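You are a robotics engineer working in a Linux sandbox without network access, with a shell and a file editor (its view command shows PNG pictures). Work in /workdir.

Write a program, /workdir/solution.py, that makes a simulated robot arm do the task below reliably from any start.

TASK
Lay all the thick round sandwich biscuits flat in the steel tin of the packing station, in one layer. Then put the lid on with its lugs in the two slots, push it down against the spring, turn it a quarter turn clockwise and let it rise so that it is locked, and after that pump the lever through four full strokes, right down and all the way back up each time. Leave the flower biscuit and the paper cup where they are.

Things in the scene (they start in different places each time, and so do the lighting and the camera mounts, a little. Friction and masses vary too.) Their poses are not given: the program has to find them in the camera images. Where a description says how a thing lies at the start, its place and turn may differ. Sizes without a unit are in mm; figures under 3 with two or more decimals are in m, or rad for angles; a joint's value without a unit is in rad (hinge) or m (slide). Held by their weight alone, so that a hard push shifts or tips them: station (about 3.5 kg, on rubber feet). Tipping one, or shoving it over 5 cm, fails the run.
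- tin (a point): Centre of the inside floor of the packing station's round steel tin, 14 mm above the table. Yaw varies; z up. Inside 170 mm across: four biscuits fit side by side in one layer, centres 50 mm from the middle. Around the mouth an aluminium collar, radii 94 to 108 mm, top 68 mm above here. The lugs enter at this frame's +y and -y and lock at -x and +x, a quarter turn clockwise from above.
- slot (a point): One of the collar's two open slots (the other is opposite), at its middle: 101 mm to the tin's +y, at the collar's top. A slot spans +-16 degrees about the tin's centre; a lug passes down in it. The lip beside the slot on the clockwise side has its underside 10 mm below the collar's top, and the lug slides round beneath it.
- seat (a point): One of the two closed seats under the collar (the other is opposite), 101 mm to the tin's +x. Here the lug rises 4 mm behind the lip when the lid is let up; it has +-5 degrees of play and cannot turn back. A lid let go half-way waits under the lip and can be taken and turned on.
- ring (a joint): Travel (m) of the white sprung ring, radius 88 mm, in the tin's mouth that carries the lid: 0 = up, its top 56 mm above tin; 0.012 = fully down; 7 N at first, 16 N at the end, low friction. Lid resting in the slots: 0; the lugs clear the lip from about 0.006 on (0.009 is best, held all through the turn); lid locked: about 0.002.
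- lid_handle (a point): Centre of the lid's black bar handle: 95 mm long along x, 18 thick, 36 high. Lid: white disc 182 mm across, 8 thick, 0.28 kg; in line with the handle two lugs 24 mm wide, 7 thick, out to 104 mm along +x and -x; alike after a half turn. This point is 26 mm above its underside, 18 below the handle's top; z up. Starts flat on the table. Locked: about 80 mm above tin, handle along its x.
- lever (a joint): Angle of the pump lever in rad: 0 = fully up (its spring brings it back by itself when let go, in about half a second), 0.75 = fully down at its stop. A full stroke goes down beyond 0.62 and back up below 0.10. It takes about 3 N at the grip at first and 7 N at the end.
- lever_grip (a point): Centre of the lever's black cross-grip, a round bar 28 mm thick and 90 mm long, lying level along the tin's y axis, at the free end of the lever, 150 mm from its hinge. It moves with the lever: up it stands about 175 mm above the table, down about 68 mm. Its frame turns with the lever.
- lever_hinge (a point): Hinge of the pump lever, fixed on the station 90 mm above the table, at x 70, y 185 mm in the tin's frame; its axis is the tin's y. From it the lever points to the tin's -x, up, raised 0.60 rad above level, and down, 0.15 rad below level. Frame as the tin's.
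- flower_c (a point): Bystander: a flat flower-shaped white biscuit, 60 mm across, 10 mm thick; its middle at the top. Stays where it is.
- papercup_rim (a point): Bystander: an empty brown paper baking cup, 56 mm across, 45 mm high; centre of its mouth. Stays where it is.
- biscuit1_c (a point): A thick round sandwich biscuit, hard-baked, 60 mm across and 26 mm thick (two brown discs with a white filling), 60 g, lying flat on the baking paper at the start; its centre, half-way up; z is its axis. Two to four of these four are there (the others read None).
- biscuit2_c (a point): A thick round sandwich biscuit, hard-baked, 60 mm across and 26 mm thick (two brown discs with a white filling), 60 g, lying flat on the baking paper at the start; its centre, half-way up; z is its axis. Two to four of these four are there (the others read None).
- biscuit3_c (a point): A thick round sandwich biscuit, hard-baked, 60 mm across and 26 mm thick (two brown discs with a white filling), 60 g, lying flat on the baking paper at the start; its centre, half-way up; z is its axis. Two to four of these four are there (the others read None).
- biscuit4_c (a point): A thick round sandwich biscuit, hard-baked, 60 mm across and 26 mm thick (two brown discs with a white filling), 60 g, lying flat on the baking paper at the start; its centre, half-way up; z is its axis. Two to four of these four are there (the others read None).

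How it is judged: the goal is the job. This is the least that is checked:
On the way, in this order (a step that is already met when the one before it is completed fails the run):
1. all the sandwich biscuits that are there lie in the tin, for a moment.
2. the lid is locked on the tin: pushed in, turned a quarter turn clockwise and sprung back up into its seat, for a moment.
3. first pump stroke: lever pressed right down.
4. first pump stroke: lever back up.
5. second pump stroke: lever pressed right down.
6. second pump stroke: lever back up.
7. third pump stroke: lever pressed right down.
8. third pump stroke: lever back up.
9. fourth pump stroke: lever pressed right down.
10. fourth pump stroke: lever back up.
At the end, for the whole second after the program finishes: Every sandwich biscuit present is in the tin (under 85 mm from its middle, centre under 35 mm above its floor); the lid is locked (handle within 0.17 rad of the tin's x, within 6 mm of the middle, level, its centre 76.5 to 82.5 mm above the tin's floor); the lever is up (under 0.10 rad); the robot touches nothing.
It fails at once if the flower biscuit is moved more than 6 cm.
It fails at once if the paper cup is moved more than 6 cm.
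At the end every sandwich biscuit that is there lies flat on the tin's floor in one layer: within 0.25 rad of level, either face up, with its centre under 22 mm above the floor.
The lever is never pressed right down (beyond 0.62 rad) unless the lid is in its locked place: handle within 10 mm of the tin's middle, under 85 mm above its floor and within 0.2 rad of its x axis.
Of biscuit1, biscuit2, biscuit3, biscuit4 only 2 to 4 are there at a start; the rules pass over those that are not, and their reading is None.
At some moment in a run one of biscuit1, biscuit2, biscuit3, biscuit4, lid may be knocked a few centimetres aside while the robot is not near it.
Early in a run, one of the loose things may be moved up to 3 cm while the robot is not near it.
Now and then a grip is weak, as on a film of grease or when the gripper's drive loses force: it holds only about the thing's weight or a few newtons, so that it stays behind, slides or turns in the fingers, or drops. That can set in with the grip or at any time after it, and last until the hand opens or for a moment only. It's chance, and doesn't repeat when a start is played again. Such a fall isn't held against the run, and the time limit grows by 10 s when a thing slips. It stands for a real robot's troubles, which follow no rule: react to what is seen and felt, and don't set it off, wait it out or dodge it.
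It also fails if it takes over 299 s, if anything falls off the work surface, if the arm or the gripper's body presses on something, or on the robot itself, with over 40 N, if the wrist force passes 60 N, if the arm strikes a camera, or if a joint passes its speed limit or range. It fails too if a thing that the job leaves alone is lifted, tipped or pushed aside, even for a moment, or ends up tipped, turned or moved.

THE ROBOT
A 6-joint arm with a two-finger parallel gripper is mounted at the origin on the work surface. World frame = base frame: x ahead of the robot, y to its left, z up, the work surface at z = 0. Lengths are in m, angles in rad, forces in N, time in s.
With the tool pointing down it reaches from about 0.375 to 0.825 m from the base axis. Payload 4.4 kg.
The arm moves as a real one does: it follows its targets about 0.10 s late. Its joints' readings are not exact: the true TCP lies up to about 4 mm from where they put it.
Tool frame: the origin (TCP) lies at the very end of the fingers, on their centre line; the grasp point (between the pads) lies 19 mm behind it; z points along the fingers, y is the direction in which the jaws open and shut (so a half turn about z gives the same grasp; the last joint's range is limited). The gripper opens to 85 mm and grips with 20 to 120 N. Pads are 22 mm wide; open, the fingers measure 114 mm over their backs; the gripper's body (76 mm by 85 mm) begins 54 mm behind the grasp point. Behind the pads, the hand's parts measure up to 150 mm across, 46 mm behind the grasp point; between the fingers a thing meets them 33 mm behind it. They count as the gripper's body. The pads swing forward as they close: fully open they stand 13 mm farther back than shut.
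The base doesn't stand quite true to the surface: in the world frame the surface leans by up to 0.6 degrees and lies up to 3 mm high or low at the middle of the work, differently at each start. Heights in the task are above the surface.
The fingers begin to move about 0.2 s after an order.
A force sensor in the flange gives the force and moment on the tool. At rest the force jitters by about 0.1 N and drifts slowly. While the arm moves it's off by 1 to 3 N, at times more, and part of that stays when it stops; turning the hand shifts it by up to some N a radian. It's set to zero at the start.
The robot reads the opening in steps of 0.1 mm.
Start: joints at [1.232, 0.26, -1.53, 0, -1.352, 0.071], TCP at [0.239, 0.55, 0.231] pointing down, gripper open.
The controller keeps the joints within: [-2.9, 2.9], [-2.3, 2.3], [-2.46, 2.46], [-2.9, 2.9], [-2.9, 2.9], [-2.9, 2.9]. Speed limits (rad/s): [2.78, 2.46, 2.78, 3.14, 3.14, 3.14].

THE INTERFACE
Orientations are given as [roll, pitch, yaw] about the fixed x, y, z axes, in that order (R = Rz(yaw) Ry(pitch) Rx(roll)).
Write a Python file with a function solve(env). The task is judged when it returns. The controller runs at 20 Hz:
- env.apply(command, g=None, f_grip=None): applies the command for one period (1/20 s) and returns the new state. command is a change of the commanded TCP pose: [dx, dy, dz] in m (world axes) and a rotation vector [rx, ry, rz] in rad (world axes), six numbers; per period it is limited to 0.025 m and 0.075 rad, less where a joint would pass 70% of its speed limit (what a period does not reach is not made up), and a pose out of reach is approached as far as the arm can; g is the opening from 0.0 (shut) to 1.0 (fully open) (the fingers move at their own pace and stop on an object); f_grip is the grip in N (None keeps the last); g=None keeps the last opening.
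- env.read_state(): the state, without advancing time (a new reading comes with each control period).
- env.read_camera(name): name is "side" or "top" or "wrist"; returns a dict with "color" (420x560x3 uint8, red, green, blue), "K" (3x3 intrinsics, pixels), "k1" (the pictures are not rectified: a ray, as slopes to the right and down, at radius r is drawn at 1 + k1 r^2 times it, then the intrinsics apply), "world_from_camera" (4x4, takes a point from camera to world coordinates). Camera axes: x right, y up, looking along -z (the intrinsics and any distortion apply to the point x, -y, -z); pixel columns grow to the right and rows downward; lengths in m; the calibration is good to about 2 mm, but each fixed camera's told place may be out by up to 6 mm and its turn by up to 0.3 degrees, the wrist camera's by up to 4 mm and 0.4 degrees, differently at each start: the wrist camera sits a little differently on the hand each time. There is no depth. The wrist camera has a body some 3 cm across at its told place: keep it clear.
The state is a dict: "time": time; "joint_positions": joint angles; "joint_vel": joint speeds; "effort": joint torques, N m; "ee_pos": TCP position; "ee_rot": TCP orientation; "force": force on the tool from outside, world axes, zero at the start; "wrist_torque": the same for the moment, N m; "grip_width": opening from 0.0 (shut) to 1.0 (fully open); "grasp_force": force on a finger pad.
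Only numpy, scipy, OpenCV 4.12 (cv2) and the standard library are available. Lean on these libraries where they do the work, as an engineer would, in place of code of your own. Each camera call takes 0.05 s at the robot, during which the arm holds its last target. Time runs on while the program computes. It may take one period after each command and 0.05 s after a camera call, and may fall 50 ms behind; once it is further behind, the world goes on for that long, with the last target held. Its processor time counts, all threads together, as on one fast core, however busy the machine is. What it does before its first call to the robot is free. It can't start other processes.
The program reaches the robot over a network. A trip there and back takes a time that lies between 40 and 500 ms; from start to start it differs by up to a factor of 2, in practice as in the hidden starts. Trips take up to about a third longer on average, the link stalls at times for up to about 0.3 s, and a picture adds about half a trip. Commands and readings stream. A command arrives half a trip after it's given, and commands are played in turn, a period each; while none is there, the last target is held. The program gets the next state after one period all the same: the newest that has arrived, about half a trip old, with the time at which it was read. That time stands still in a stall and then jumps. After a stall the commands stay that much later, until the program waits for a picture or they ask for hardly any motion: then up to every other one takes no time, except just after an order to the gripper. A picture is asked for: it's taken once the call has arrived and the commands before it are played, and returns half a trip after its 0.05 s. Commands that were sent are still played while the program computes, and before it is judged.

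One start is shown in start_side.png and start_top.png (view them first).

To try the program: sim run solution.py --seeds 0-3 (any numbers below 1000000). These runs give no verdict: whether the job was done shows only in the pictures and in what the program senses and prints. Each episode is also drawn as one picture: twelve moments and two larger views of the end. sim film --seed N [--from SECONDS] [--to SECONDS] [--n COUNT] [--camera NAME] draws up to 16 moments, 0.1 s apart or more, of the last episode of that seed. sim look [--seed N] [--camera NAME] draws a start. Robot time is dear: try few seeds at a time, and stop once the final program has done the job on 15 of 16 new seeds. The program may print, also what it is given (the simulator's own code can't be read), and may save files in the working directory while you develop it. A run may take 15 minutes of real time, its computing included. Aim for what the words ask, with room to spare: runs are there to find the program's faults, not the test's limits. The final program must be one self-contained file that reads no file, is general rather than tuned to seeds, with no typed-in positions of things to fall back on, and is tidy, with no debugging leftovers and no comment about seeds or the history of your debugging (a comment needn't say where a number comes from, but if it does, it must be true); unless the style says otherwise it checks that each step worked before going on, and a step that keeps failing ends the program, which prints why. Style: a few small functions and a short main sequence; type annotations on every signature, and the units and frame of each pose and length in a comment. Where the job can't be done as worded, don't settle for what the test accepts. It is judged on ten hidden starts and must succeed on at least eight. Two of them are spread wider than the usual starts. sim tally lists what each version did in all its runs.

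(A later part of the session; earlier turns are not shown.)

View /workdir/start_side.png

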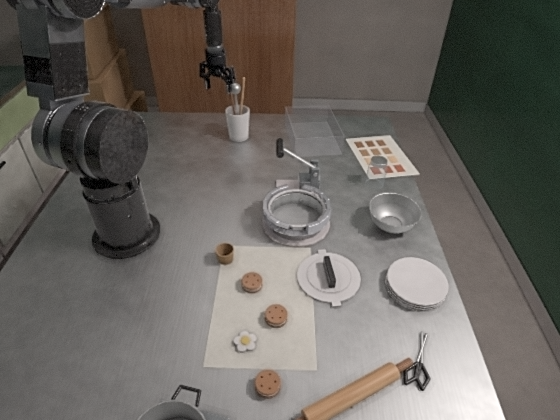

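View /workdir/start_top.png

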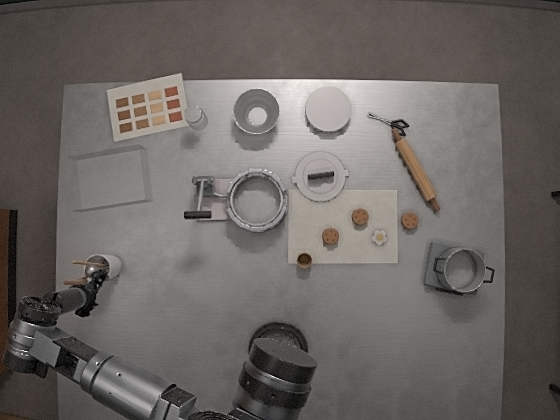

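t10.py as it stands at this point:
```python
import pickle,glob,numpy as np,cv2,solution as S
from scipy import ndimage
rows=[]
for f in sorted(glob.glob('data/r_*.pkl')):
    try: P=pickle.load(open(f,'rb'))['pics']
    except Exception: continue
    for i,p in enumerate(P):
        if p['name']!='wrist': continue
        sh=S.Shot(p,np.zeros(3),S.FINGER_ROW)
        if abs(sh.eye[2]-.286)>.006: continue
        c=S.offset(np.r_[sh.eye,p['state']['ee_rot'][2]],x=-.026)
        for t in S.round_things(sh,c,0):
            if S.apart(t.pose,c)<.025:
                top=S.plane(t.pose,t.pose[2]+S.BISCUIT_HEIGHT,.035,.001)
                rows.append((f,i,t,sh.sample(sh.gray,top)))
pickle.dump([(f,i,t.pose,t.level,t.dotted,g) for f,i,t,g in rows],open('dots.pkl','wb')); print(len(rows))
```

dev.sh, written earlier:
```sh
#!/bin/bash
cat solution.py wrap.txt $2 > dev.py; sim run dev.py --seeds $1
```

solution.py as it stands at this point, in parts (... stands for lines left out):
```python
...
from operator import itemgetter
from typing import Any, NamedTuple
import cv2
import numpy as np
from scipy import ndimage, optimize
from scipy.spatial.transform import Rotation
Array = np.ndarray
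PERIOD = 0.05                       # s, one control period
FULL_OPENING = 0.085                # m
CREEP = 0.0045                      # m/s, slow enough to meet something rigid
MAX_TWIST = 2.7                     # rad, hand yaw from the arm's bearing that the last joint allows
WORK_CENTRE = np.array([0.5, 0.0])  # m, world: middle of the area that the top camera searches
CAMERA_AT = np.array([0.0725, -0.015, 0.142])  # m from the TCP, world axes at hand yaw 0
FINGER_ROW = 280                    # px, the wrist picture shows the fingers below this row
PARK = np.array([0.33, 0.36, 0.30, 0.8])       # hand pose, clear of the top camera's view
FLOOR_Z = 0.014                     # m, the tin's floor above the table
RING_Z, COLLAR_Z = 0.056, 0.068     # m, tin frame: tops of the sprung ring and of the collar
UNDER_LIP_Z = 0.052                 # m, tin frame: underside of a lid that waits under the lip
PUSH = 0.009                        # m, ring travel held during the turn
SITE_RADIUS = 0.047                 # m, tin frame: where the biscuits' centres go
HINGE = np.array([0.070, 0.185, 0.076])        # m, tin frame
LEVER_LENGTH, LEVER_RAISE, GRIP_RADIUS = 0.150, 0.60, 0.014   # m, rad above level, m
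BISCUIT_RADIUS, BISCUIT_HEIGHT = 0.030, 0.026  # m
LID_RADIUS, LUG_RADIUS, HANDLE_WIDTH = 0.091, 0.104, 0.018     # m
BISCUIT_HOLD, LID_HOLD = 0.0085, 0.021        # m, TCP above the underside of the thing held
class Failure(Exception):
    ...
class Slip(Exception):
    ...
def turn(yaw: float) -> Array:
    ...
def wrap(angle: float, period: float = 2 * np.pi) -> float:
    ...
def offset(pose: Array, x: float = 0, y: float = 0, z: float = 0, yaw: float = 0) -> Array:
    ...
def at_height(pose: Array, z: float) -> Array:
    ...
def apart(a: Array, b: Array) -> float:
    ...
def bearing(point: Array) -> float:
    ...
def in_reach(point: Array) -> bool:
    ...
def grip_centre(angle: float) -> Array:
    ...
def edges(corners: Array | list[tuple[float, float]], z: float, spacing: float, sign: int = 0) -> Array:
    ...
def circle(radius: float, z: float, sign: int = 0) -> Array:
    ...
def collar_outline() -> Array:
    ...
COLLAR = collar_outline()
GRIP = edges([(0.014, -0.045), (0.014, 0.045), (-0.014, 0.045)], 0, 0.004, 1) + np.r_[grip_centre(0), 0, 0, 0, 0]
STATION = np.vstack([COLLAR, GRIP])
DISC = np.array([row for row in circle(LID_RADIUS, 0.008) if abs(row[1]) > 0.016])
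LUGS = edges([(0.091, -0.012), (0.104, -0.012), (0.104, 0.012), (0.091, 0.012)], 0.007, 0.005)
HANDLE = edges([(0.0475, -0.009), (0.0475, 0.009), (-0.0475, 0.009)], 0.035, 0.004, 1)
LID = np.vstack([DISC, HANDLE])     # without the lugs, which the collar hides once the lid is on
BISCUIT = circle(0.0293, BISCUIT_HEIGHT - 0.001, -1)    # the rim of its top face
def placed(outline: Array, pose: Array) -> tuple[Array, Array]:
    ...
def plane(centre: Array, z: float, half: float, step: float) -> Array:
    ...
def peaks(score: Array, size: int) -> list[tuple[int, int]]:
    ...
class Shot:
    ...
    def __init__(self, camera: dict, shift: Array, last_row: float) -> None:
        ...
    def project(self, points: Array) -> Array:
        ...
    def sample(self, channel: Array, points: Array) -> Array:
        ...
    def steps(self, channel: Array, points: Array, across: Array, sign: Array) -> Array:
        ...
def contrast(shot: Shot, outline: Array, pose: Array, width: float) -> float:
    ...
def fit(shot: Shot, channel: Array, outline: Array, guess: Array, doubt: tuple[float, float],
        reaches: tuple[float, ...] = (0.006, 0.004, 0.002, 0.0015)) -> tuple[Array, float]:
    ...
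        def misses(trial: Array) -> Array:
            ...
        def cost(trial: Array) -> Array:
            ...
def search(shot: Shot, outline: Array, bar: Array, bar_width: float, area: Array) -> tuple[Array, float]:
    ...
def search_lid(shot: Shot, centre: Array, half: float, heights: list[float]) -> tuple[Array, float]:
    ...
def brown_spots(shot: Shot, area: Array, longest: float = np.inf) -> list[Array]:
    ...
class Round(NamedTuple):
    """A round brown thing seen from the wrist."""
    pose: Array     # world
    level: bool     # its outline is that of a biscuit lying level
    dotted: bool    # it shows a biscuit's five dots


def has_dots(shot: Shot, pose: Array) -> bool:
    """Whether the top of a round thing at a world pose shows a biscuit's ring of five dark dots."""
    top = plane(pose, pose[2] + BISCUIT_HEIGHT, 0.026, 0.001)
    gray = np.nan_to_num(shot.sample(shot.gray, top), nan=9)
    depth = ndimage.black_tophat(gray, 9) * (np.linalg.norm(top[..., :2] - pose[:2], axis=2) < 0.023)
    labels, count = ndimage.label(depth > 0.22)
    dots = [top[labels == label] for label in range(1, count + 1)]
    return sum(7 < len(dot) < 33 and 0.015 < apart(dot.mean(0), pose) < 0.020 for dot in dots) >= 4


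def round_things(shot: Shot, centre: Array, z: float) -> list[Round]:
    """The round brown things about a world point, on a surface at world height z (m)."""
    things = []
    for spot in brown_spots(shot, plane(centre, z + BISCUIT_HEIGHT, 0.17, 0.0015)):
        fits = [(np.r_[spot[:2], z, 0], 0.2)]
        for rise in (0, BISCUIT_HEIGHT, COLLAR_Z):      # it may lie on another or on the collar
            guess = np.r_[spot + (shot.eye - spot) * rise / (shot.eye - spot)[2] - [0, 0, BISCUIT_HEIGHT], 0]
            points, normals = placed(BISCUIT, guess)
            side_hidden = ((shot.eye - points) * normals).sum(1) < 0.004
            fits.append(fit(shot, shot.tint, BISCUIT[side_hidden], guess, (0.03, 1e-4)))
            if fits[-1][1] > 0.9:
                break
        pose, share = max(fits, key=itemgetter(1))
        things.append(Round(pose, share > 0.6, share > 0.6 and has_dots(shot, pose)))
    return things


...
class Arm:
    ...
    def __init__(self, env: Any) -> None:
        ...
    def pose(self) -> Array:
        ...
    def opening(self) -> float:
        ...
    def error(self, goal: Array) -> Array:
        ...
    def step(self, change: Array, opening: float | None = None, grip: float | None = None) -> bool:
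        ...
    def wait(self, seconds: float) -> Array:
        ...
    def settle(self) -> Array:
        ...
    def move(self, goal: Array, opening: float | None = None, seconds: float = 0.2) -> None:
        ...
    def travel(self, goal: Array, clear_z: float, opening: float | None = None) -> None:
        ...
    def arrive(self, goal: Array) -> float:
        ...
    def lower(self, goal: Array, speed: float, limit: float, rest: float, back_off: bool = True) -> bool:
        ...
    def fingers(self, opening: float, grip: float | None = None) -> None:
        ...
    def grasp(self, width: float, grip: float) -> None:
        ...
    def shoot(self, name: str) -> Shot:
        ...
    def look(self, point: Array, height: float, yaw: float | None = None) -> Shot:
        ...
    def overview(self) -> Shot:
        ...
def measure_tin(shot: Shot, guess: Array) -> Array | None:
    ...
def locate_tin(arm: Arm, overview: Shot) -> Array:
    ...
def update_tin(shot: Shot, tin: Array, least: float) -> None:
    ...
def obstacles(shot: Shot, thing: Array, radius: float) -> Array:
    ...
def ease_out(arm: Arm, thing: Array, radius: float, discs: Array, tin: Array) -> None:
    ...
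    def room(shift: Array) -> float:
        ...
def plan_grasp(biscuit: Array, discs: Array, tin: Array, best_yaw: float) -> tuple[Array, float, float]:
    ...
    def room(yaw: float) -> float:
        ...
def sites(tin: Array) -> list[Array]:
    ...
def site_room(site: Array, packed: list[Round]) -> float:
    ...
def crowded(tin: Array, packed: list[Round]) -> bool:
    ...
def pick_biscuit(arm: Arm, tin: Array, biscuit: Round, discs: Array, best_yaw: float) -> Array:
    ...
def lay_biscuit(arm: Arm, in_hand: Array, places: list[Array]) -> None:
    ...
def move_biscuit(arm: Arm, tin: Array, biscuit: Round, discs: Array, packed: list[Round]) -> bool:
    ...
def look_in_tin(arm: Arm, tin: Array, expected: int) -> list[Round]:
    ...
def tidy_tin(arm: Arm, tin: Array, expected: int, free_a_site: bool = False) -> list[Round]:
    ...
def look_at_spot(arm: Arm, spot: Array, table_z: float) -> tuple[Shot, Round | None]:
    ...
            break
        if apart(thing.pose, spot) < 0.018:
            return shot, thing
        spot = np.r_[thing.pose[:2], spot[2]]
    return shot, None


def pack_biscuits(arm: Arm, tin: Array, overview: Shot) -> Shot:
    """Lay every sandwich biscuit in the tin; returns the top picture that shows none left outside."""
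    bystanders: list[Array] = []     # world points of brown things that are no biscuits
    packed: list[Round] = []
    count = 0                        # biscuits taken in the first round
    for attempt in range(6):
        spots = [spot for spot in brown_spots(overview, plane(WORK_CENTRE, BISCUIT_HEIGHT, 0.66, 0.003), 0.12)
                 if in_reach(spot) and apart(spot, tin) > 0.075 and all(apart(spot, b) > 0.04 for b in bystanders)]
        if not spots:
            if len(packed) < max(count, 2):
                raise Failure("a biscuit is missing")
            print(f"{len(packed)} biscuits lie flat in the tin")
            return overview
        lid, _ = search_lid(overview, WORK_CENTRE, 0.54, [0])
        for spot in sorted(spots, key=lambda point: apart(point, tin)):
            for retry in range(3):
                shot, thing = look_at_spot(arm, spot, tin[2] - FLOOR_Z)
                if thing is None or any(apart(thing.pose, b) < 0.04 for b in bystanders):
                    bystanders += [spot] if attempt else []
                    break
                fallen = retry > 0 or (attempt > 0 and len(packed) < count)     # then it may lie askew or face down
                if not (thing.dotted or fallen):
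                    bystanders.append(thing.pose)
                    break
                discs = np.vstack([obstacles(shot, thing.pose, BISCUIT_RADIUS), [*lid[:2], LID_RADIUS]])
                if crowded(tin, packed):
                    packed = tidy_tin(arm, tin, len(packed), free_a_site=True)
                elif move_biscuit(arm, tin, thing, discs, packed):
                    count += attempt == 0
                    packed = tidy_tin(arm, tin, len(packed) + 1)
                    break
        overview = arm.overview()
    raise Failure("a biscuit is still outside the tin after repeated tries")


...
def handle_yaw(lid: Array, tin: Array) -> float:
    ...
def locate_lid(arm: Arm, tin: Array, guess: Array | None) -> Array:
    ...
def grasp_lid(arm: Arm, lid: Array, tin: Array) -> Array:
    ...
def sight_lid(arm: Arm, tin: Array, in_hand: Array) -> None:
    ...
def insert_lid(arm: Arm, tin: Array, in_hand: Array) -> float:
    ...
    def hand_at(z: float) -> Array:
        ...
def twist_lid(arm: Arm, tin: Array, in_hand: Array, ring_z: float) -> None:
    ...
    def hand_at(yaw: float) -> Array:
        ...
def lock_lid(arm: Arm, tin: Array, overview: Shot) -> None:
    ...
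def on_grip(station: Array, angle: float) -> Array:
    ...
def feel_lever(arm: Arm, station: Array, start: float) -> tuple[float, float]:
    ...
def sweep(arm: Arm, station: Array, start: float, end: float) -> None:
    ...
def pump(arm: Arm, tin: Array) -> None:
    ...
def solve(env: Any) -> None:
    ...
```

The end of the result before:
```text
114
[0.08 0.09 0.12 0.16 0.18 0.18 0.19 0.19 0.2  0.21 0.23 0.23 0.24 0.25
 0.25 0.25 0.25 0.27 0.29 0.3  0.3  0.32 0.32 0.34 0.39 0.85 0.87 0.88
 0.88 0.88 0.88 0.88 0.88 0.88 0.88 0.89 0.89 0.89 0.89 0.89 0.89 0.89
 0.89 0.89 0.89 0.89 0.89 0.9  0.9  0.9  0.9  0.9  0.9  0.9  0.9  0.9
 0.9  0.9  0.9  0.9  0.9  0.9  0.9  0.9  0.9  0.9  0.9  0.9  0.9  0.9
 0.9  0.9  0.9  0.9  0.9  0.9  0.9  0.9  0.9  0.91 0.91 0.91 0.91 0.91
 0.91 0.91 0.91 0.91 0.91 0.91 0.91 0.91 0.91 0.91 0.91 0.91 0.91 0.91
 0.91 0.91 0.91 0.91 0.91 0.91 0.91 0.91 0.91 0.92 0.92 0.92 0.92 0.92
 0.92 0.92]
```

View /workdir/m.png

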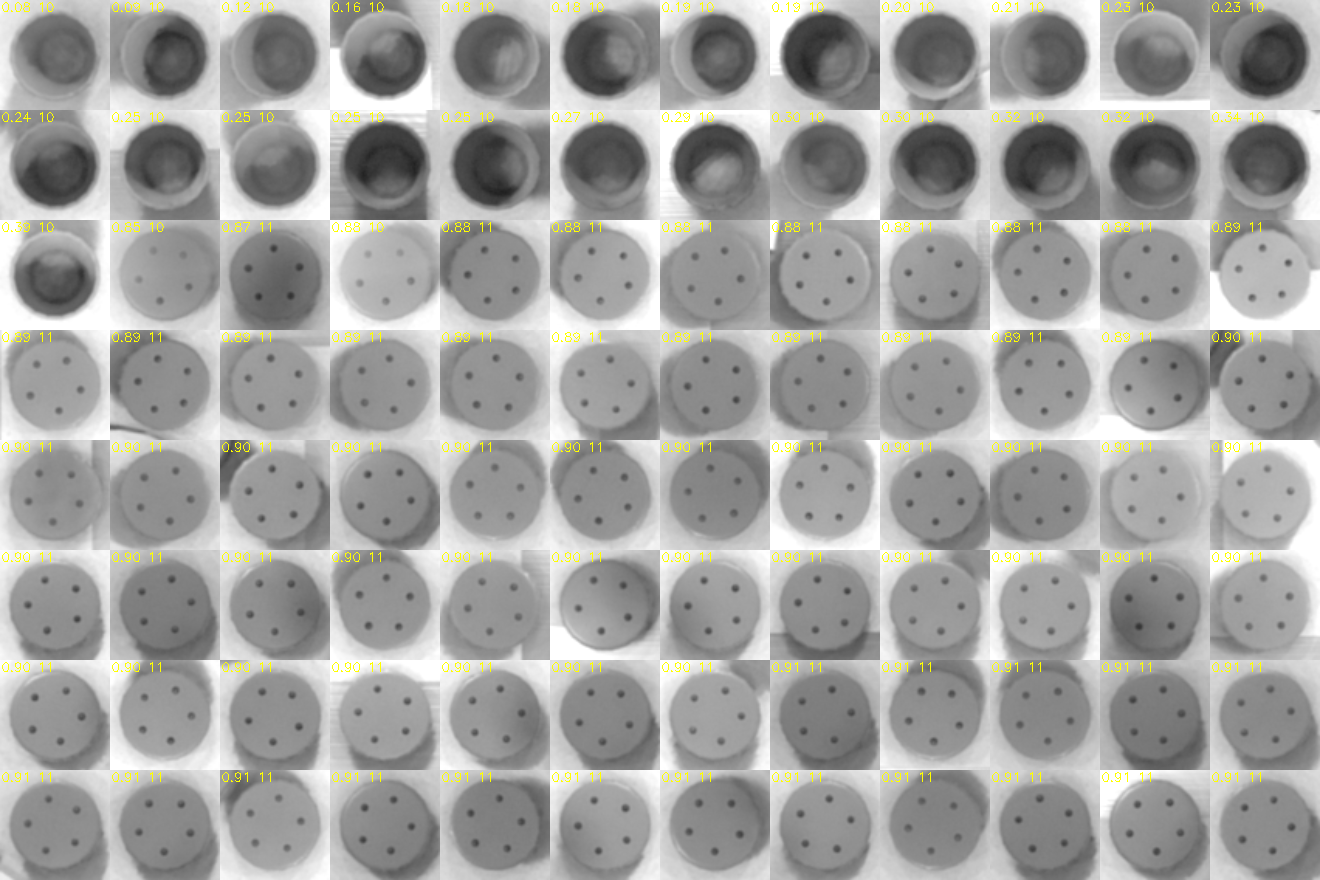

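```bash
cd /workdir && python3 - <<'E'
s=open('solution.py').read()
i=s.index('def has_dots'); j=s.index('def round_things')
s=s[:i]+'''def has_dots(shot: Shot, pose: Array) -> bool:
    """Whether the top of a round thing at a world pose shows a biscuit's ring of five dark dots, however faint."""
    top = plane(pose, pose[2] + BISCUIT_HEIGHT, 0.026, 0.001)
    xy = top[..., :2] - pose[:2]
    face = np.linalg.norm(xy, axis=2) < 0.023
    gray = np.nan_to_num(shot.sample(shot.gray, top), nan=9)
    depth = ndimage.gaussian_filter(ndimage.black_tophat(gray, 9), 1)[face]
    for phase in range(0, 72, 3):
        angles = np.radians(np.arange(phase, 360, 72))
        dots = 0.0175 * np.c_[np.cos(angles), np.sin(angles)]
        pattern = np.exp(-0.5 * ((xy[face][:, None] - dots) ** 2).sum(2) / 0.0025 ** 2).sum(1)
        if depth.any() and np.corrcoef(pattern, depth)[0, 1] > 0.6:
            return True
    return False


'''+s[j:]
open('solution.py','w').write(s)
E
awk 'length>120' solution.py; python3 t10.py; cat > t12.py <<'E'
import pickle,numpy as np,solution as S
R=pickle.load(open('dots.pkl','rb')); print(sum(r[4] for r in R),len(R)); out=[]; C={}
for f,i,pose,l,d,g in R:
    if not d: continue
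    if f not in C: C={f:pickle.load(open(f,'rb'))['pics']}
    P=C[f]; sh=S.Shot(P[i],np.zeros(3),280); ov=S.Shot(P[0],np.zeros(3),np.inf)
    out.append((np.nanmedian(sh.sample(sh.brown,S.plane(pose,.026,.015,.002))),np.nanpercentile(ov.sample(ov.brown,S.plane(pose,.026,.015,.002)),80),f))
for k in (0,1): print([(round(float(o[k]),2),o[2][7:-4]) for o in sorted(out,key=lambda o:o[k])[:10]],np.median([o[k] for o in out]))
E
python3 t12.py; ./dev.sh 301
```

```text
114
89 114
[(0.32, '7202'), (0.33, '7202'), (0.37, '7659'), (0.37, '7659'), (0.38, '9086'), (0.38, '1023'), (0.38, '9086'), (0.39, '6236'), (0.39, '2707'), (0.39, '9089')] 0.430935
[(0.01, '5808'), (0.05, '6236'), (0.06, '7659'), (0.07, '6005'), (0.09, '960'), (0.14, '7840'), (0.25, '1023'), (0.26, '1023'), (0.26, '1023'), (0.32, '6730')] 0.5416575
seed 301: ran (152.77 s, 2.54 s of it while the program computed)
  peaks (forces smoothed over 0.04 s; joint_speed as a share of its limit): {'wrist_N': 21.3, 'joint_speed': 0.57}
  printed:
    2 biscuits lie flat in the tin
    lid locked, 1.8 mm and 0.001 rad from its place
    four strokes pumped, the lever is up
    rec 7202
seed 301 drawn, picture: /workdir/pics/film_61_301.png
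1 run
```

```bash
cd /workdir && cat >> t12.py <<'E'
import cv2
B=[r for r in R if r[4]]; T=[]
for k in np.argsort([o[1] for o in out])[:16]:
    f,i,pose=B[k][:3]; P=pickle.load(open(f,'rb'))['pics']; ov=S.Shot(P[0],np.zeros(3),np.inf); u,v=ov.project(pose[:3]+[0,0,.026]).astype(int)
    im=cv2.resize(P[0]['color'][v-30:v+30,u-30:u+30,::-1],(240,240),interpolation=cv2.INTER_CUBIC); cv2.circle(im,(120,120),30,(0,255,0)); cv2.putText(im,f'{f[7:-4]} {out[k][1]:.2f}',(2,14),0,.5,(0,0,255)); T.append(im)
cv2.imwrite('m.png',np.vstack([np.hstack(T[i:i+4]) for i in range(0,16,4)]))
E
python3 t12.py >/dev/null
```

View /workdir/m.png

```text
/workdir/t12.py:7: RuntimeWarning: All-NaN slice encountered
  out.append((np.nanmedian(sh.sample(sh.brown,S.plane(pose,.026,.015,.002))),np.nanpercentile(ov.sample(ov.brown,S.plane(pose,.026,.015,.002)),80),f))
```

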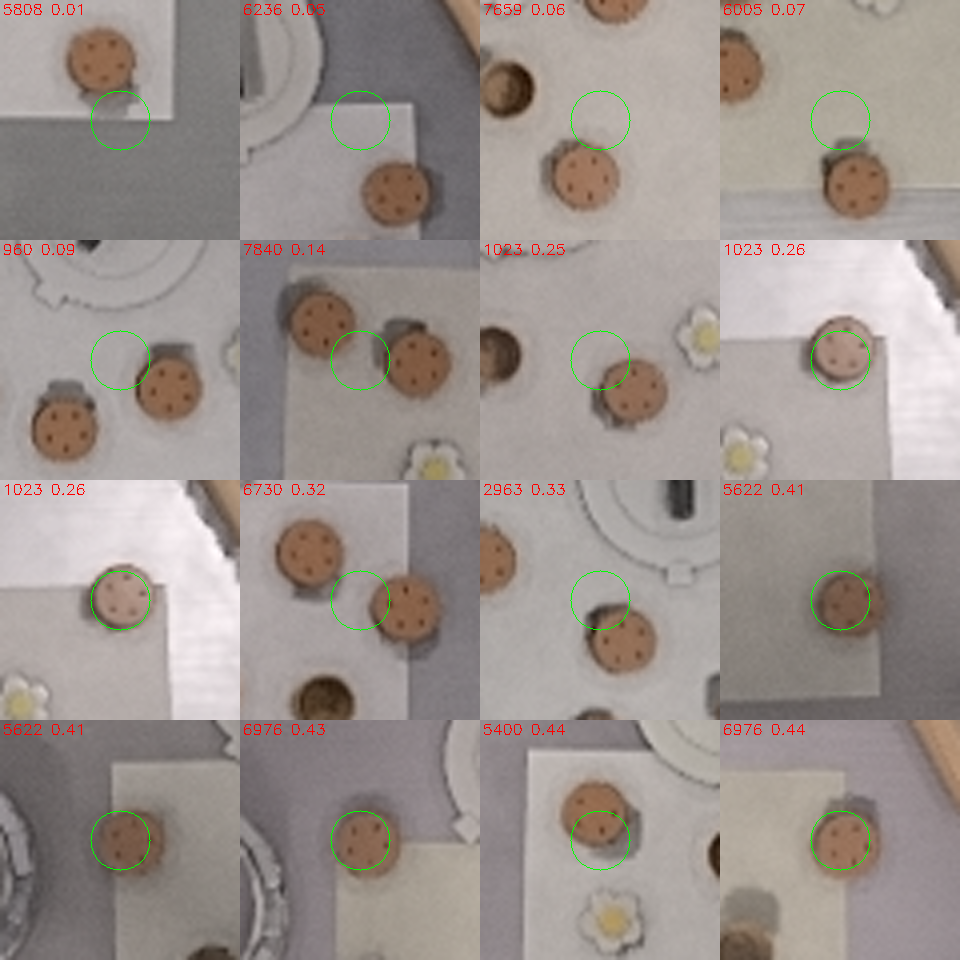

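```bash
cd /workdir && ls tops | head; ls data | grep -v '^r_' | head -50 | tr '\n' ' '; cat explore.py | head -30
```

```text
0.png
1.png
10.png
11.png
12.png
13.png
14.png
15.png
16.png
17.png
e0.pkl e_14738334_507.pkl e_14738914_515.pkl from __future__ import annotations
from dataclasses import dataclass
import cv2, numpy as np
from scipy import ndimage, optimize
from scipy.spatial.transform import Rotation
Array=np.ndarray

def turn(yaw): return Rotation.from_euler("z",yaw).as_matrix()
def wrap(a,period=2*np.pi): return (a+period/2)%period-period/2

class Shot:
    def __init__(self, cam, shift=np.zeros(3), hand=False):
        self.K,self.k1=np.asarray(cam["K"]),cam["k1"]
        T=np.asarray(cam["world_from_camera"])
        self.R=T[:3,:3]; self.eye=T[:3,3]+self.R@shift
        rgb=cam["color"].astype(np.float32)+8
        self.rgb=cam["color"]
        self.gray=cv2.GaussianBlur(np.log(rgb.mean(2)),(0,0),0.7)
        lg=np.log(cv2.GaussianBlur(rgb,(0,0),0.7))
        red=lg[...,0]-lg[...,2]; self.warm=red-np.median(red)
        gb=lg[...,1]-lg[...,2]; self.gb=gb-np.median(gb)
        self.hand=hand
    def project(self,P):
        q=(P-self.eye)@self.R
        s=q[...,:2]*[1,-1]/-q[...,2:]
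        s=s*(1+self.k1*np.minimum((s*s).sum(-1,keepdims=True),1.5))
        return s*np.diag(self.K)[:2]+self.K[:2,2]
    def sample(self,img,P):
        uv=self.project(P)
        v=ndimage.map_coordinates(img,[uv[...,1],uv[...,0]],order=1,cval=np.nan)
```

```bash
cd /workdir && mkdir -p two && cat > grab.py <<'E'
import pickle,numpy as np
def solve(env):
    t=dict(env.read_camera('top')); s=dict(env.read_camera('side'))
    pickle.dump((t,s),open(f"two/{int(abs(np.sum(t['world_from_camera']))*1e6)%100000}.pkl",'wb'))
E
sim run grab.py --seeds 400-423 | tail -1; cat > t13.py <<'E'
import pickle,glob,numpy as np,cv2,solution as S
T=[]
for f in sorted(glob.glob('two/*.pkl')):
    t,s=pickle.load(open(f,'rb')); area=S.plane(S.WORK_CENTRE,.026,.66,.003); A=S.Shot(t,np.zeros(3),np.inf); B=S.Shot(s,np.zeros(3),np.inf)
    a,b=([p for p in S.brown_spots(x,area,.12) if S.in_reach(p)] for x in (A,B))
    br=lambda x,p: round(float(np.median(x.sample(x.brown,S.plane(p,.026,.012,.003)))),2)
    print(f,len(a),len(b),[round(min(S.apart(p,q) for q in a)*1e3) for p in b],min(br(A,p) for p in a),min(br(B,p) for p in b), [np.round(p[:2],2) for p in b if min(S.apart(p,q) for q in a)>.04])
    im=s['color'][...,::-1].copy()
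    for p in a: cv2.circle(im,tuple(int(v) for v in B.project(p)),12,(0,255,0))
    for p in b: cv2.circle(im,tuple(int(v) for v in B.project(p)),2,(255,0,0),-1)
    T.append(im[170:390,170:430])
cv2.imwrite('m.png',np.vstack([np.hstack(T[i:i+6]) for i in range(0,24,6)]))
E
python3 t13.py
```

View /workdir/m.png

```text
24 run
two/13585.pkl 4 4 [7, 7, 9, 12] 0.37 0.43 []
two/15168.pkl 5 5 [7, 7, 7, 4, 15] 0.55 0.44 []
two/17843.pkl 5 5 [8, 12, 9, 12, 9] 0.28 0.53 []
two/23064.pkl 4 5 [8, 9, 7, 693, 11] 0.48 0.23 [array([0.45, 0.66])]
two/29112.pkl 3 5 [8, 7, 19, 518, 686] 0.34 0.23 [array([0.4, 0.5]), array([0.36, 0.66])]
two/3910.pkl 5 5 [3, 7, 9, 6, 9] 0.26 0.49 []
two/4926.pkl 4 3 [7, 7, 22] 0.39 0.39 []
two/51634.pkl 5 5 [19, 13, 7, 0, 24] 0.55 0.25 []
two/61468.pkl 3 3 [22, 25, 4] 0.53 0.41 []
two/67549.pkl 3 3 [9, 6, 34] 0.38 0.36 []
two/69127.pkl 5 5 [13, 13, 16, 9, 12] 0.46 0.29 []
two/69590.pkl 5 6 [726, 15, 15, 15, 15, 7] 0.48 0.36 [array([0.47, 0.66])]
two/70419.pkl 4 5 [793, 13, 11, 11, 13] 0.51 0.28 [array([0.21, 0.61])]
two/71934.pkl 5 6 [21, 21, 24, 24, 3, 723] 0.38 0.27 [array([0.38, 0.66])]
two/75195.pkl 5 7 [21, 19, 20, 15, 16, 902, 832] 0.51 0.23 [array([0.21, 0.66]), array([0.23, 0.59])]
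two/78052.pkl 5 6 [11, 11, 9, 9, 875, 25] 0.51 0.24 [array([0.38, 0.66])]
two/79666.pkl 4 4 [13, 17, 16, 17] 0.5 0.3 []
two/82356.pkl 4 4 [7, 7, 7, 18] 0.53 0.4 []
two/82845.pkl 4 4 [15, 15, 12, 7] 0.52 0.34 []
two/83563.pkl 3 4 [8, 8, 15, 839] 0.42 0.21 [array([0.22, 0.63])]
two/87191.pkl 5 5 [4, 4, 4, 3, 18] 0.55 0.5 []
two/89003.pkl 5 5 [8, 8, 7, 7, 16] 0.51 0.45 []
two/89420.pkl 4 6 [792, 7, 7, 6, 12, 714] 0.51 0.21 [array([0.4 , 0.66]), array([0.39, 0.58])]
two/91834.pkl 3 4 [25, 732, 25, 4] 0.55 0.31 [array([0.38, 0.54])]
```

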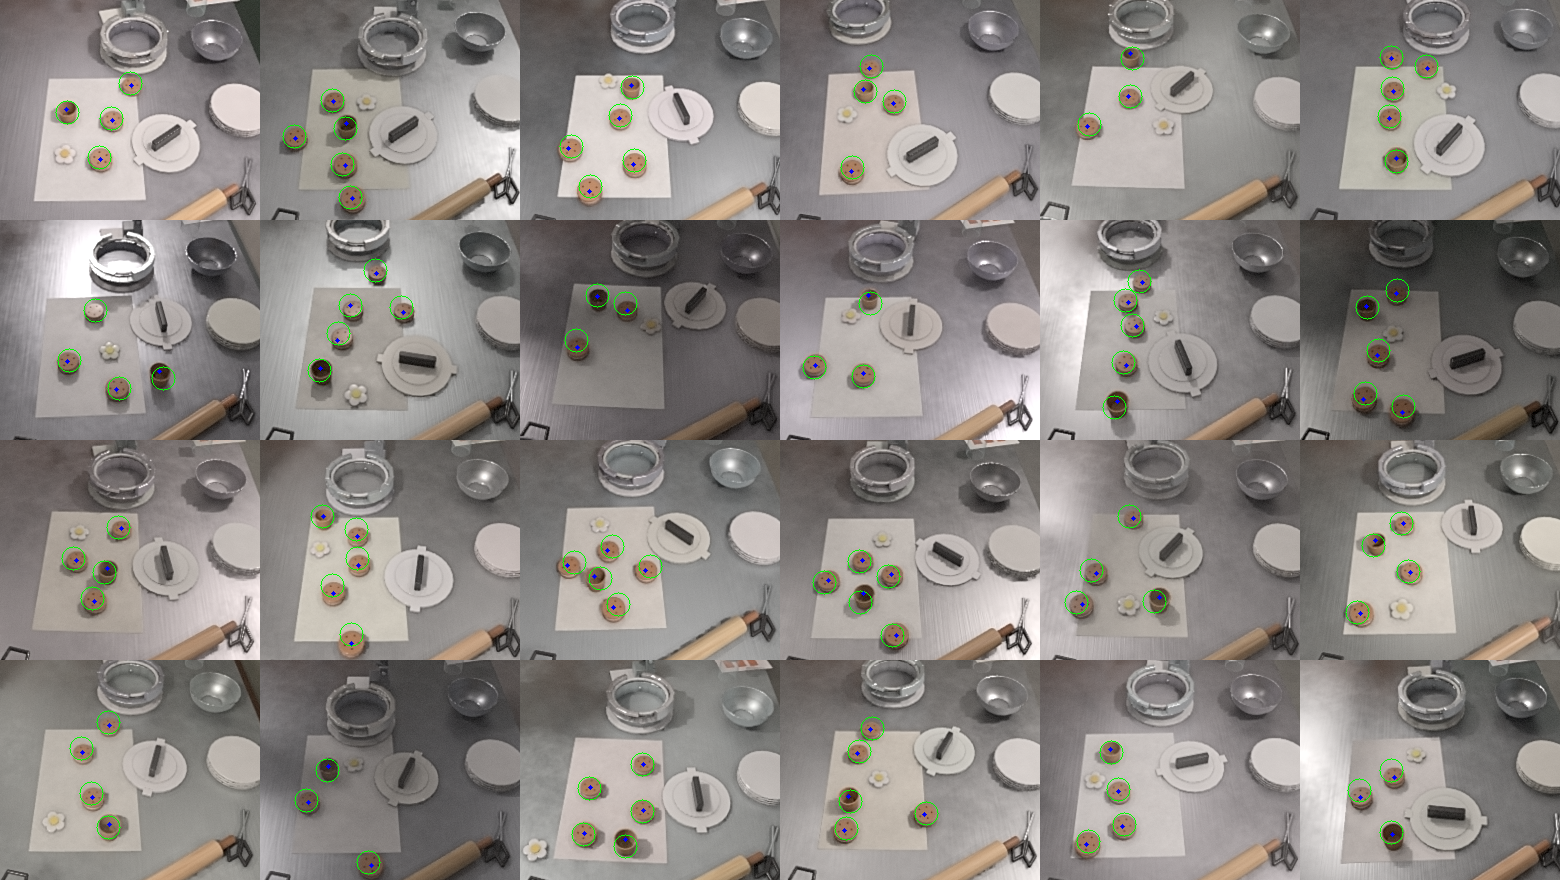

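```bash
cd /workdir && python3 - <<'E'
s=open('solution.py').read()
for a,b in [
('''def pack_biscuits(''','''def loose_spots(top: Shot, side: Shot, tin: Array, bystanders: list[Array]) -> list[Array]:
    """World points (m) of the brown things outside the tin, less the known bystanders.

    The side picture adds any that glare hides from above, on its own side of the station.
    """
    area = plane(WORK_CENTRE, BISCUIT_HEIGHT, 0.66, 0.003)
    spots = [spot for spot in brown_spots(top, area, 0.12) if apart(spot, tin) > 0.075]
    spots += [spot for spot in brown_spots(side, area, 0.12) if apart(spot, side.eye) < apart(tin, side.eye) - 0.1
              and all(apart(spot, other) > 0.04 for other in spots)]
    return [spot for spot in spots if in_reach(spot) and all(apart(spot, other) > 0.04 for other in bystanders)]


def pack_biscuits('''),
('''        spots = [spot for spot in brown_spots(overview, plane(WORK_CENTRE, BISCUIT_HEIGHT, 0.66, 0.003), 0.12)
                 if in_reach(spot) and apart(spot, tin) > 0.075 and all(apart(spot, b) > 0.04 for b in bystanders)]
''','''        spots = loose_spots(overview, arm.shoot("side"), tin, bystanders)
''')]:
    assert s.count(a)==1
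    s=s.replace(a,b)
open('solution.py','w').write(s)
E
awk 'length>120' solution.py; sim run solution.py --seeds 500-507 | grep -v drawn; sim tally | tail -1
```

```text
seed 500: ran (187.37 s, 2.71 s of it while the program computed)
  peaks (forces smoothed over 0.04 s; joint_speed as a share of its limit): {'wrist_N': 20.14, 'joint_speed': 0.61}
  printed:
    4 biscuits lie flat in the tin
    lid locked, 2.0 mm and 0.009 rad from its place
    four strokes pumped, the lever is up
seed 501: ran (191.05 s, 2.98 s of it while the program computed)
  peaks (forces smoothed over 0.04 s; joint_speed as a share of its limit): {'wrist_N': 19.15, 'joint_speed': 0.58}
  printed:
    3 biscuits lie flat in the tin
    lid: it touches down too high
    lid locked, 0.6 mm and 0.010 rad from its place
    four strokes pumped, the lever is up
seed 502: ran (154.93 s, 2.77 s of it while the program computed)
  peaks (forces smoothed over 0.04 s; joint_speed as a share of its limit): {'wrist_N': 22.21, 'joint_speed': 0.47}
  printed:
    2 biscuits lie flat in the tin
    lid locked, 0.9 mm and 0.001 rad from its place
    four strokes pumped, the lever is up
seed 503: ran (226.5 s, 3.0 s of it while the program computed)
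  peaks (forces smoothed over 0.04 s; joint_speed as a share of its limit): {'wrist_N': 39.21, 'joint_speed': 0.58}
  printed:
    that place is taken
    laying a biscuit in the tin again
    4 biscuits lie flat in the tin
    lid locked, 1.5 mm and 0.007 rad from its place
    four strokes pumped, the lever is up
seed 504: ran (152.38 s, 2.64 s of it while the program computed)
  peaks (forces smoothed over 0.04 s; joint_speed as a share of its limit): {'wrist_N': 23.84, 'joint_speed': 0.49}
  printed:
    biscuit: the grip is lost
    2 biscuits lie flat in the tin
    lid locked, 0.8 mm and 0.004 rad from its place
    four strokes pumped, the lever is up
seed 505: ran (167.7 s, 2.38 s of it while the program computed)
  peaks (forces smoothed over 0.04 s; joint_speed as a share of its limit): {'wrist_N': 23.64, 'joint_speed': 0.54}
  printed:
    3 biscuits lie flat in the tin
    lid locked, 2.0 mm and 0.001 rad from its place
    four strokes pumped, the lever is up
seed 506: ran (179.72 s, 2.46 s of it while the program computed)
  peaks (forces smoothed over 0.04 s; joint_speed as a share of its limit): {'wrist_N': 20.72, 'joint_speed': 0.57}
  printed:
    biscuit: the grip is lost
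    3 biscuits lie flat in the tin
    lid locked, 0.9 mm and 0.004 rad from its place
    four strokes pumped, the lever is up
seed 507: ran (141.47 s, 2.12 s of it while the program computed)
  peaks (forces smoothed over 0.04 s; joint_speed as a share of its limit): {'wrist_N': 18.77, 'joint_speed': 0.5}
  printed:
    2 biscuits lie flat in the tin
    lid locked, 3.7 mm and 0.006 rad from its place
    four strokes pumped, the lever is up
8 run
version 34, solution.py as it stands: 8 runs, on seeds 500-507; peak wrist force 39 N, highest fall 1 mm, largest shift of a thing to be left alone 0 mm
```

```bash
cd /workdir && sim run solution.py --seeds 508-515 | grep -v drawn; sim tally | tail -1
```

```text
seed 508: ran (205.47 s, 2.92 s of it while the program computed)
  peaks (forces smoothed over 0.04 s; joint_speed as a share of its limit): {'wrist_N': 18.89, 'joint_speed': 0.55}
  printed:
    biscuit: the grip is lost
    4 biscuits lie flat in the tin
    lid locked, 0.6 mm and 0.008 rad from its place
    four strokes pumped, the lever is up
seed 509: ran (191.64 s, 2.56 s of it while the program computed)
  peaks (forces smoothed over 0.04 s; joint_speed as a share of its limit): {'wrist_N': 22.57, 'joint_speed': 0.53}
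  printed:
    4 biscuits lie flat in the tin
    lid locked, 0.4 mm and 0.007 rad from its place
    four strokes pumped, the lever is up
seed 510: ran (167.6 s, 2.51 s of it while the program computed)
  peaks (forces smoothed over 0.04 s; joint_speed as a share of its limit): {'wrist_N': 23.66, 'joint_speed': 0.56}
  printed:
    3 biscuits lie flat in the tin
    lid locked, 0.6 mm and 0.008 rad from its place
    four strokes pumped, the lever is up
seed 511: ran (194.12 s, 3.16 s of it while the program computed)
  peaks (forces smoothed over 0.04 s; joint_speed as a share of its limit): {'wrist_N': 21.14, 'joint_speed': 0.6}
  printed:
    4 biscuits lie flat in the tin
    lid locked, 0.3 mm and 0.009 rad from its place
    four strokes pumped, the lever is up
seed 512: ran (194.97 s, 2.67 s of it while the program computed)
  peaks (forces smoothed over 0.04 s; joint_speed as a share of its limit): {'wrist_N': 18.04, 'joint_speed': 0.6}
  printed:
    4 biscuits lie flat in the tin
    lid locked, 0.7 mm and 0.016 rad from its place
    four strokes pumped, the lever is up
seed 513: ran (191.0 s, 3.09 s of it while the program computed)
  peaks (forces smoothed over 0.04 s; joint_speed as a share of its limit): {'wrist_N': 19.95, 'joint_speed': 0.6}
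  printed:
    4 biscuits lie flat in the tin
    lid locked, 2.3 mm and 0.001 rad from its place
    four strokes pumped, the lever is up
seed 514: ran (142.84 s, 2.17 s of it while the program computed)
  peaks (forces smoothed over 0.04 s; joint_speed as a share of its limit): {'wrist_N': 19.78, 'joint_speed': 0.52}
  printed:
    2 biscuits lie flat in the tin
    lid locked, 1.4 mm and 0.012 rad from its place
    four strokes pumped, the lever is up
seed 515: ran (204.23 s, 2.54 s of it while the program computed)
  peaks (forces smoothed over 0.04 s; joint_speed as a share of its limit): {'wrist_N': 19.93, 'joint_speed': 0.54}
  printed:
    biscuit: the grip is lost
    4 biscuits lie flat in the tin
    lid locked, 2.8 mm and 0.014 rad from its place
    four strokes pumped, the lever is up
8 run
version 34, solution.py as it stands: 16 runs, on seeds 500-515; peak wrist force 39 N, highest fall 1 mm, largest shift of a thing to be left alone 0 mm
```

```bash
cd /workdir && cat > fin.py <<'E'
import subprocess,glob,cv2,numpy as np
T=dict(zip(range(500,516),[187.4,191,154.9,226.5,152.4,167.7,179.7,141.5,205.5,191.6,167.6,194.1,195,191,142.8,204.2])); R=[]
for s,t in T.items():
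    m=t-(88 if s==501 else 69)
    f=subprocess.run(f'sim film --seed {s} --from 0 --to {m} --n 4 --camera top',shell=True,capture_output=True,text=True).stdout.split()[-1]
    a=cv2.imread(f); e=cv2.imread(sorted(glob.glob(f'pics/film_*_{s}.png'))[-1])
    c=np.hstack([a[150:320,170:440],a[600:770,770:1040],e[825:995,770:1040]]); cv2.putText(c,str(s),(3,14),0,.5,(0,255,255),1); R.append(c)
cv2.imwrite('m.png',np.vstack([np.hstack(R[i:i+2]) for i in range(0,16,2)]))
E
python3 fin.py; sim film --seed 503 --from 50 --to 150 --n 16 --camera wrist | cut -d' ' -f2 | xargs -I{} cp {} m2.png; python3 -m pyflakes solution.py 2>&1 | head; grep -nE "seed|DEV|open\(|pickle" solution.py; wc -l solution.py
```

View /workdir/m.png

View /workdir/m2.png

```text
885 solution.py
```

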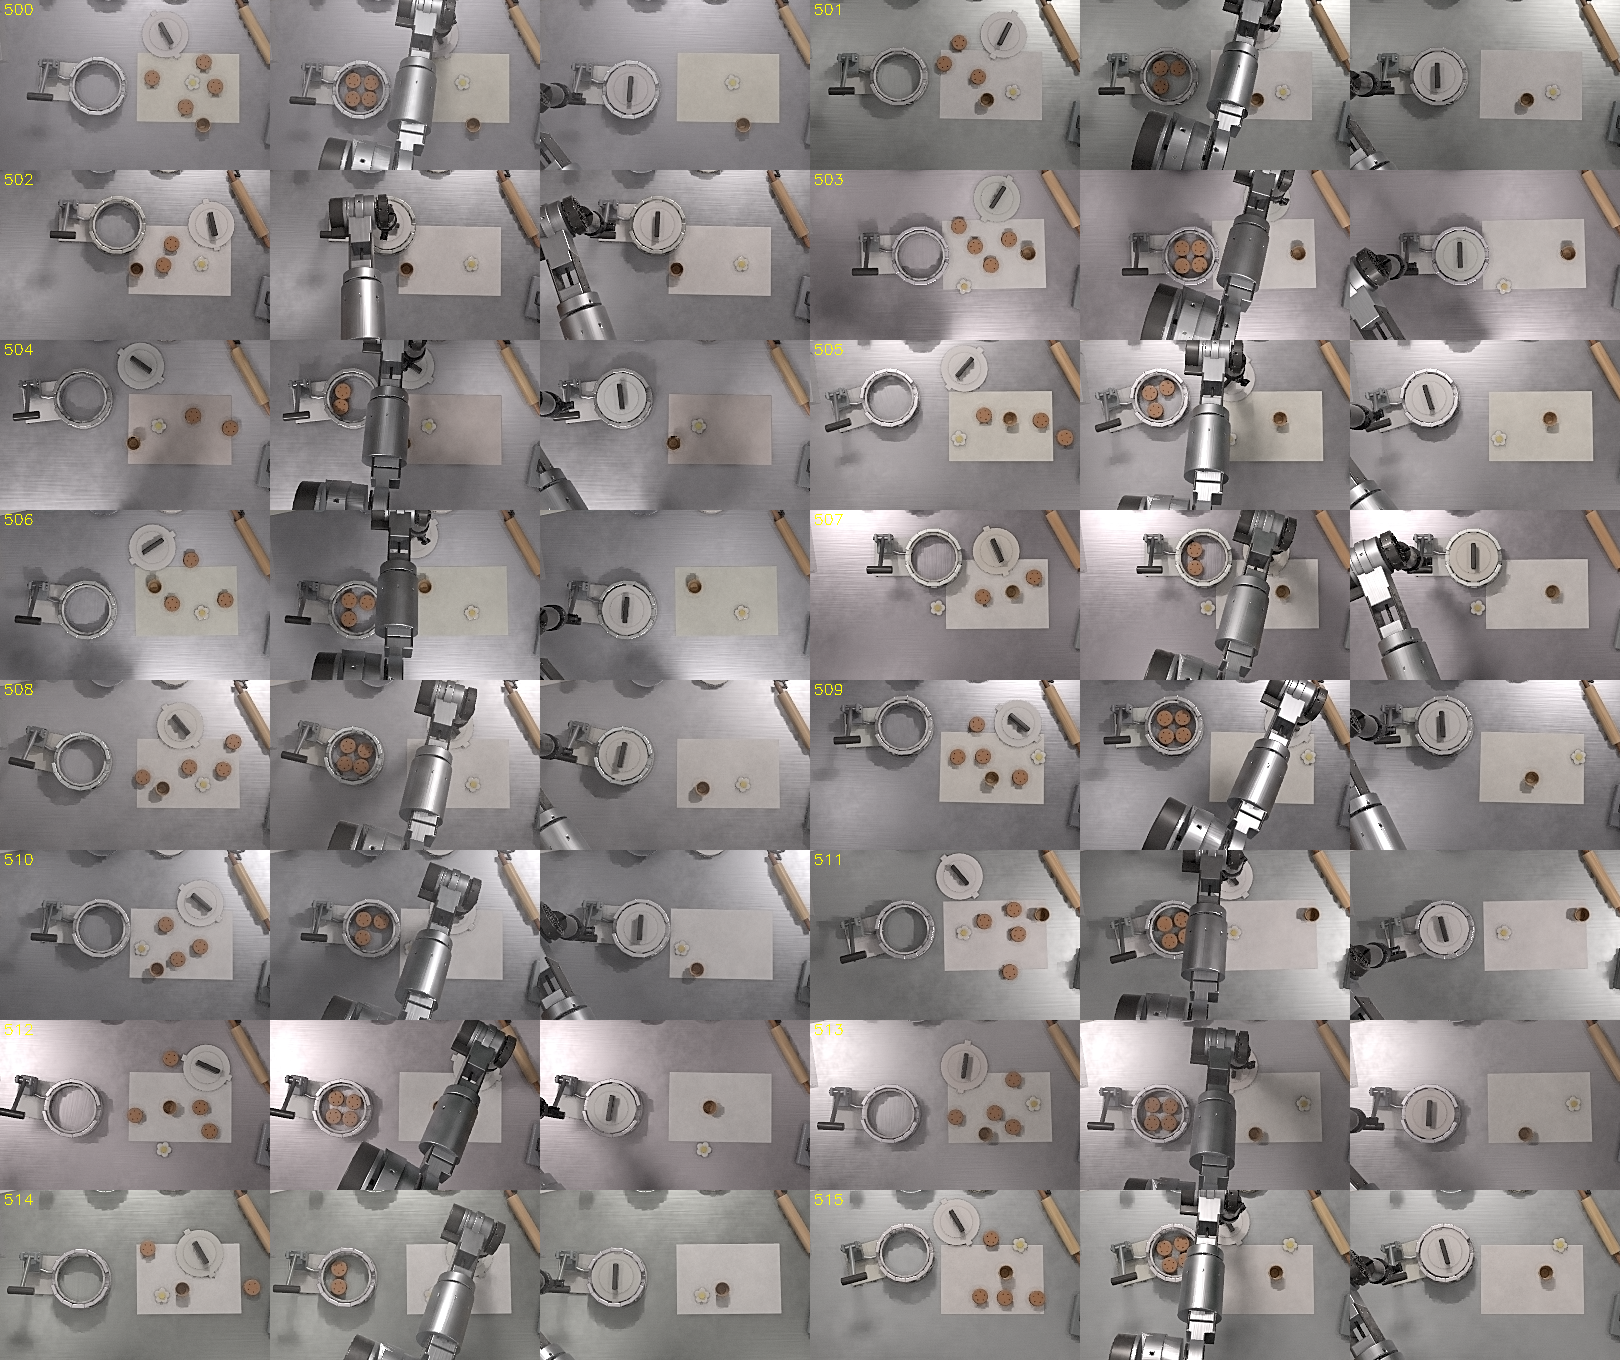

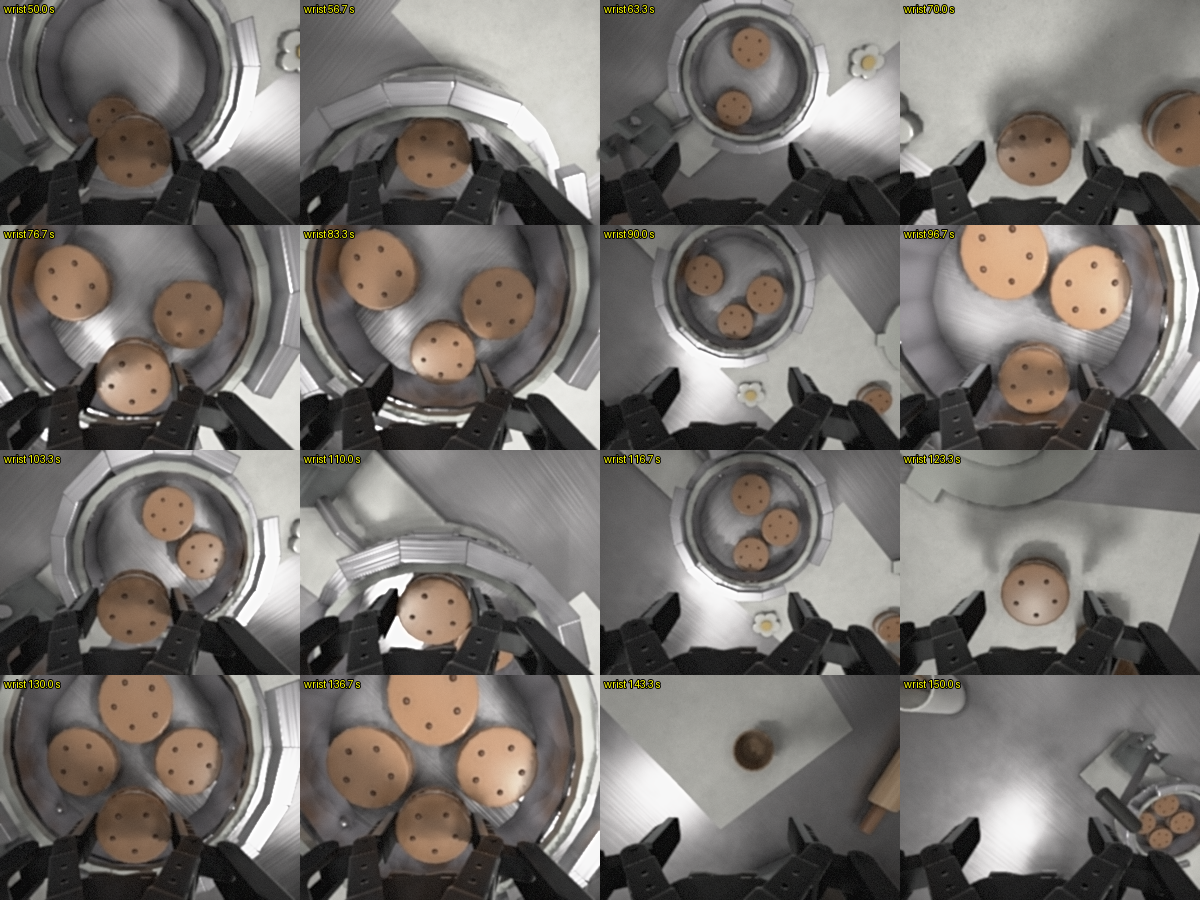

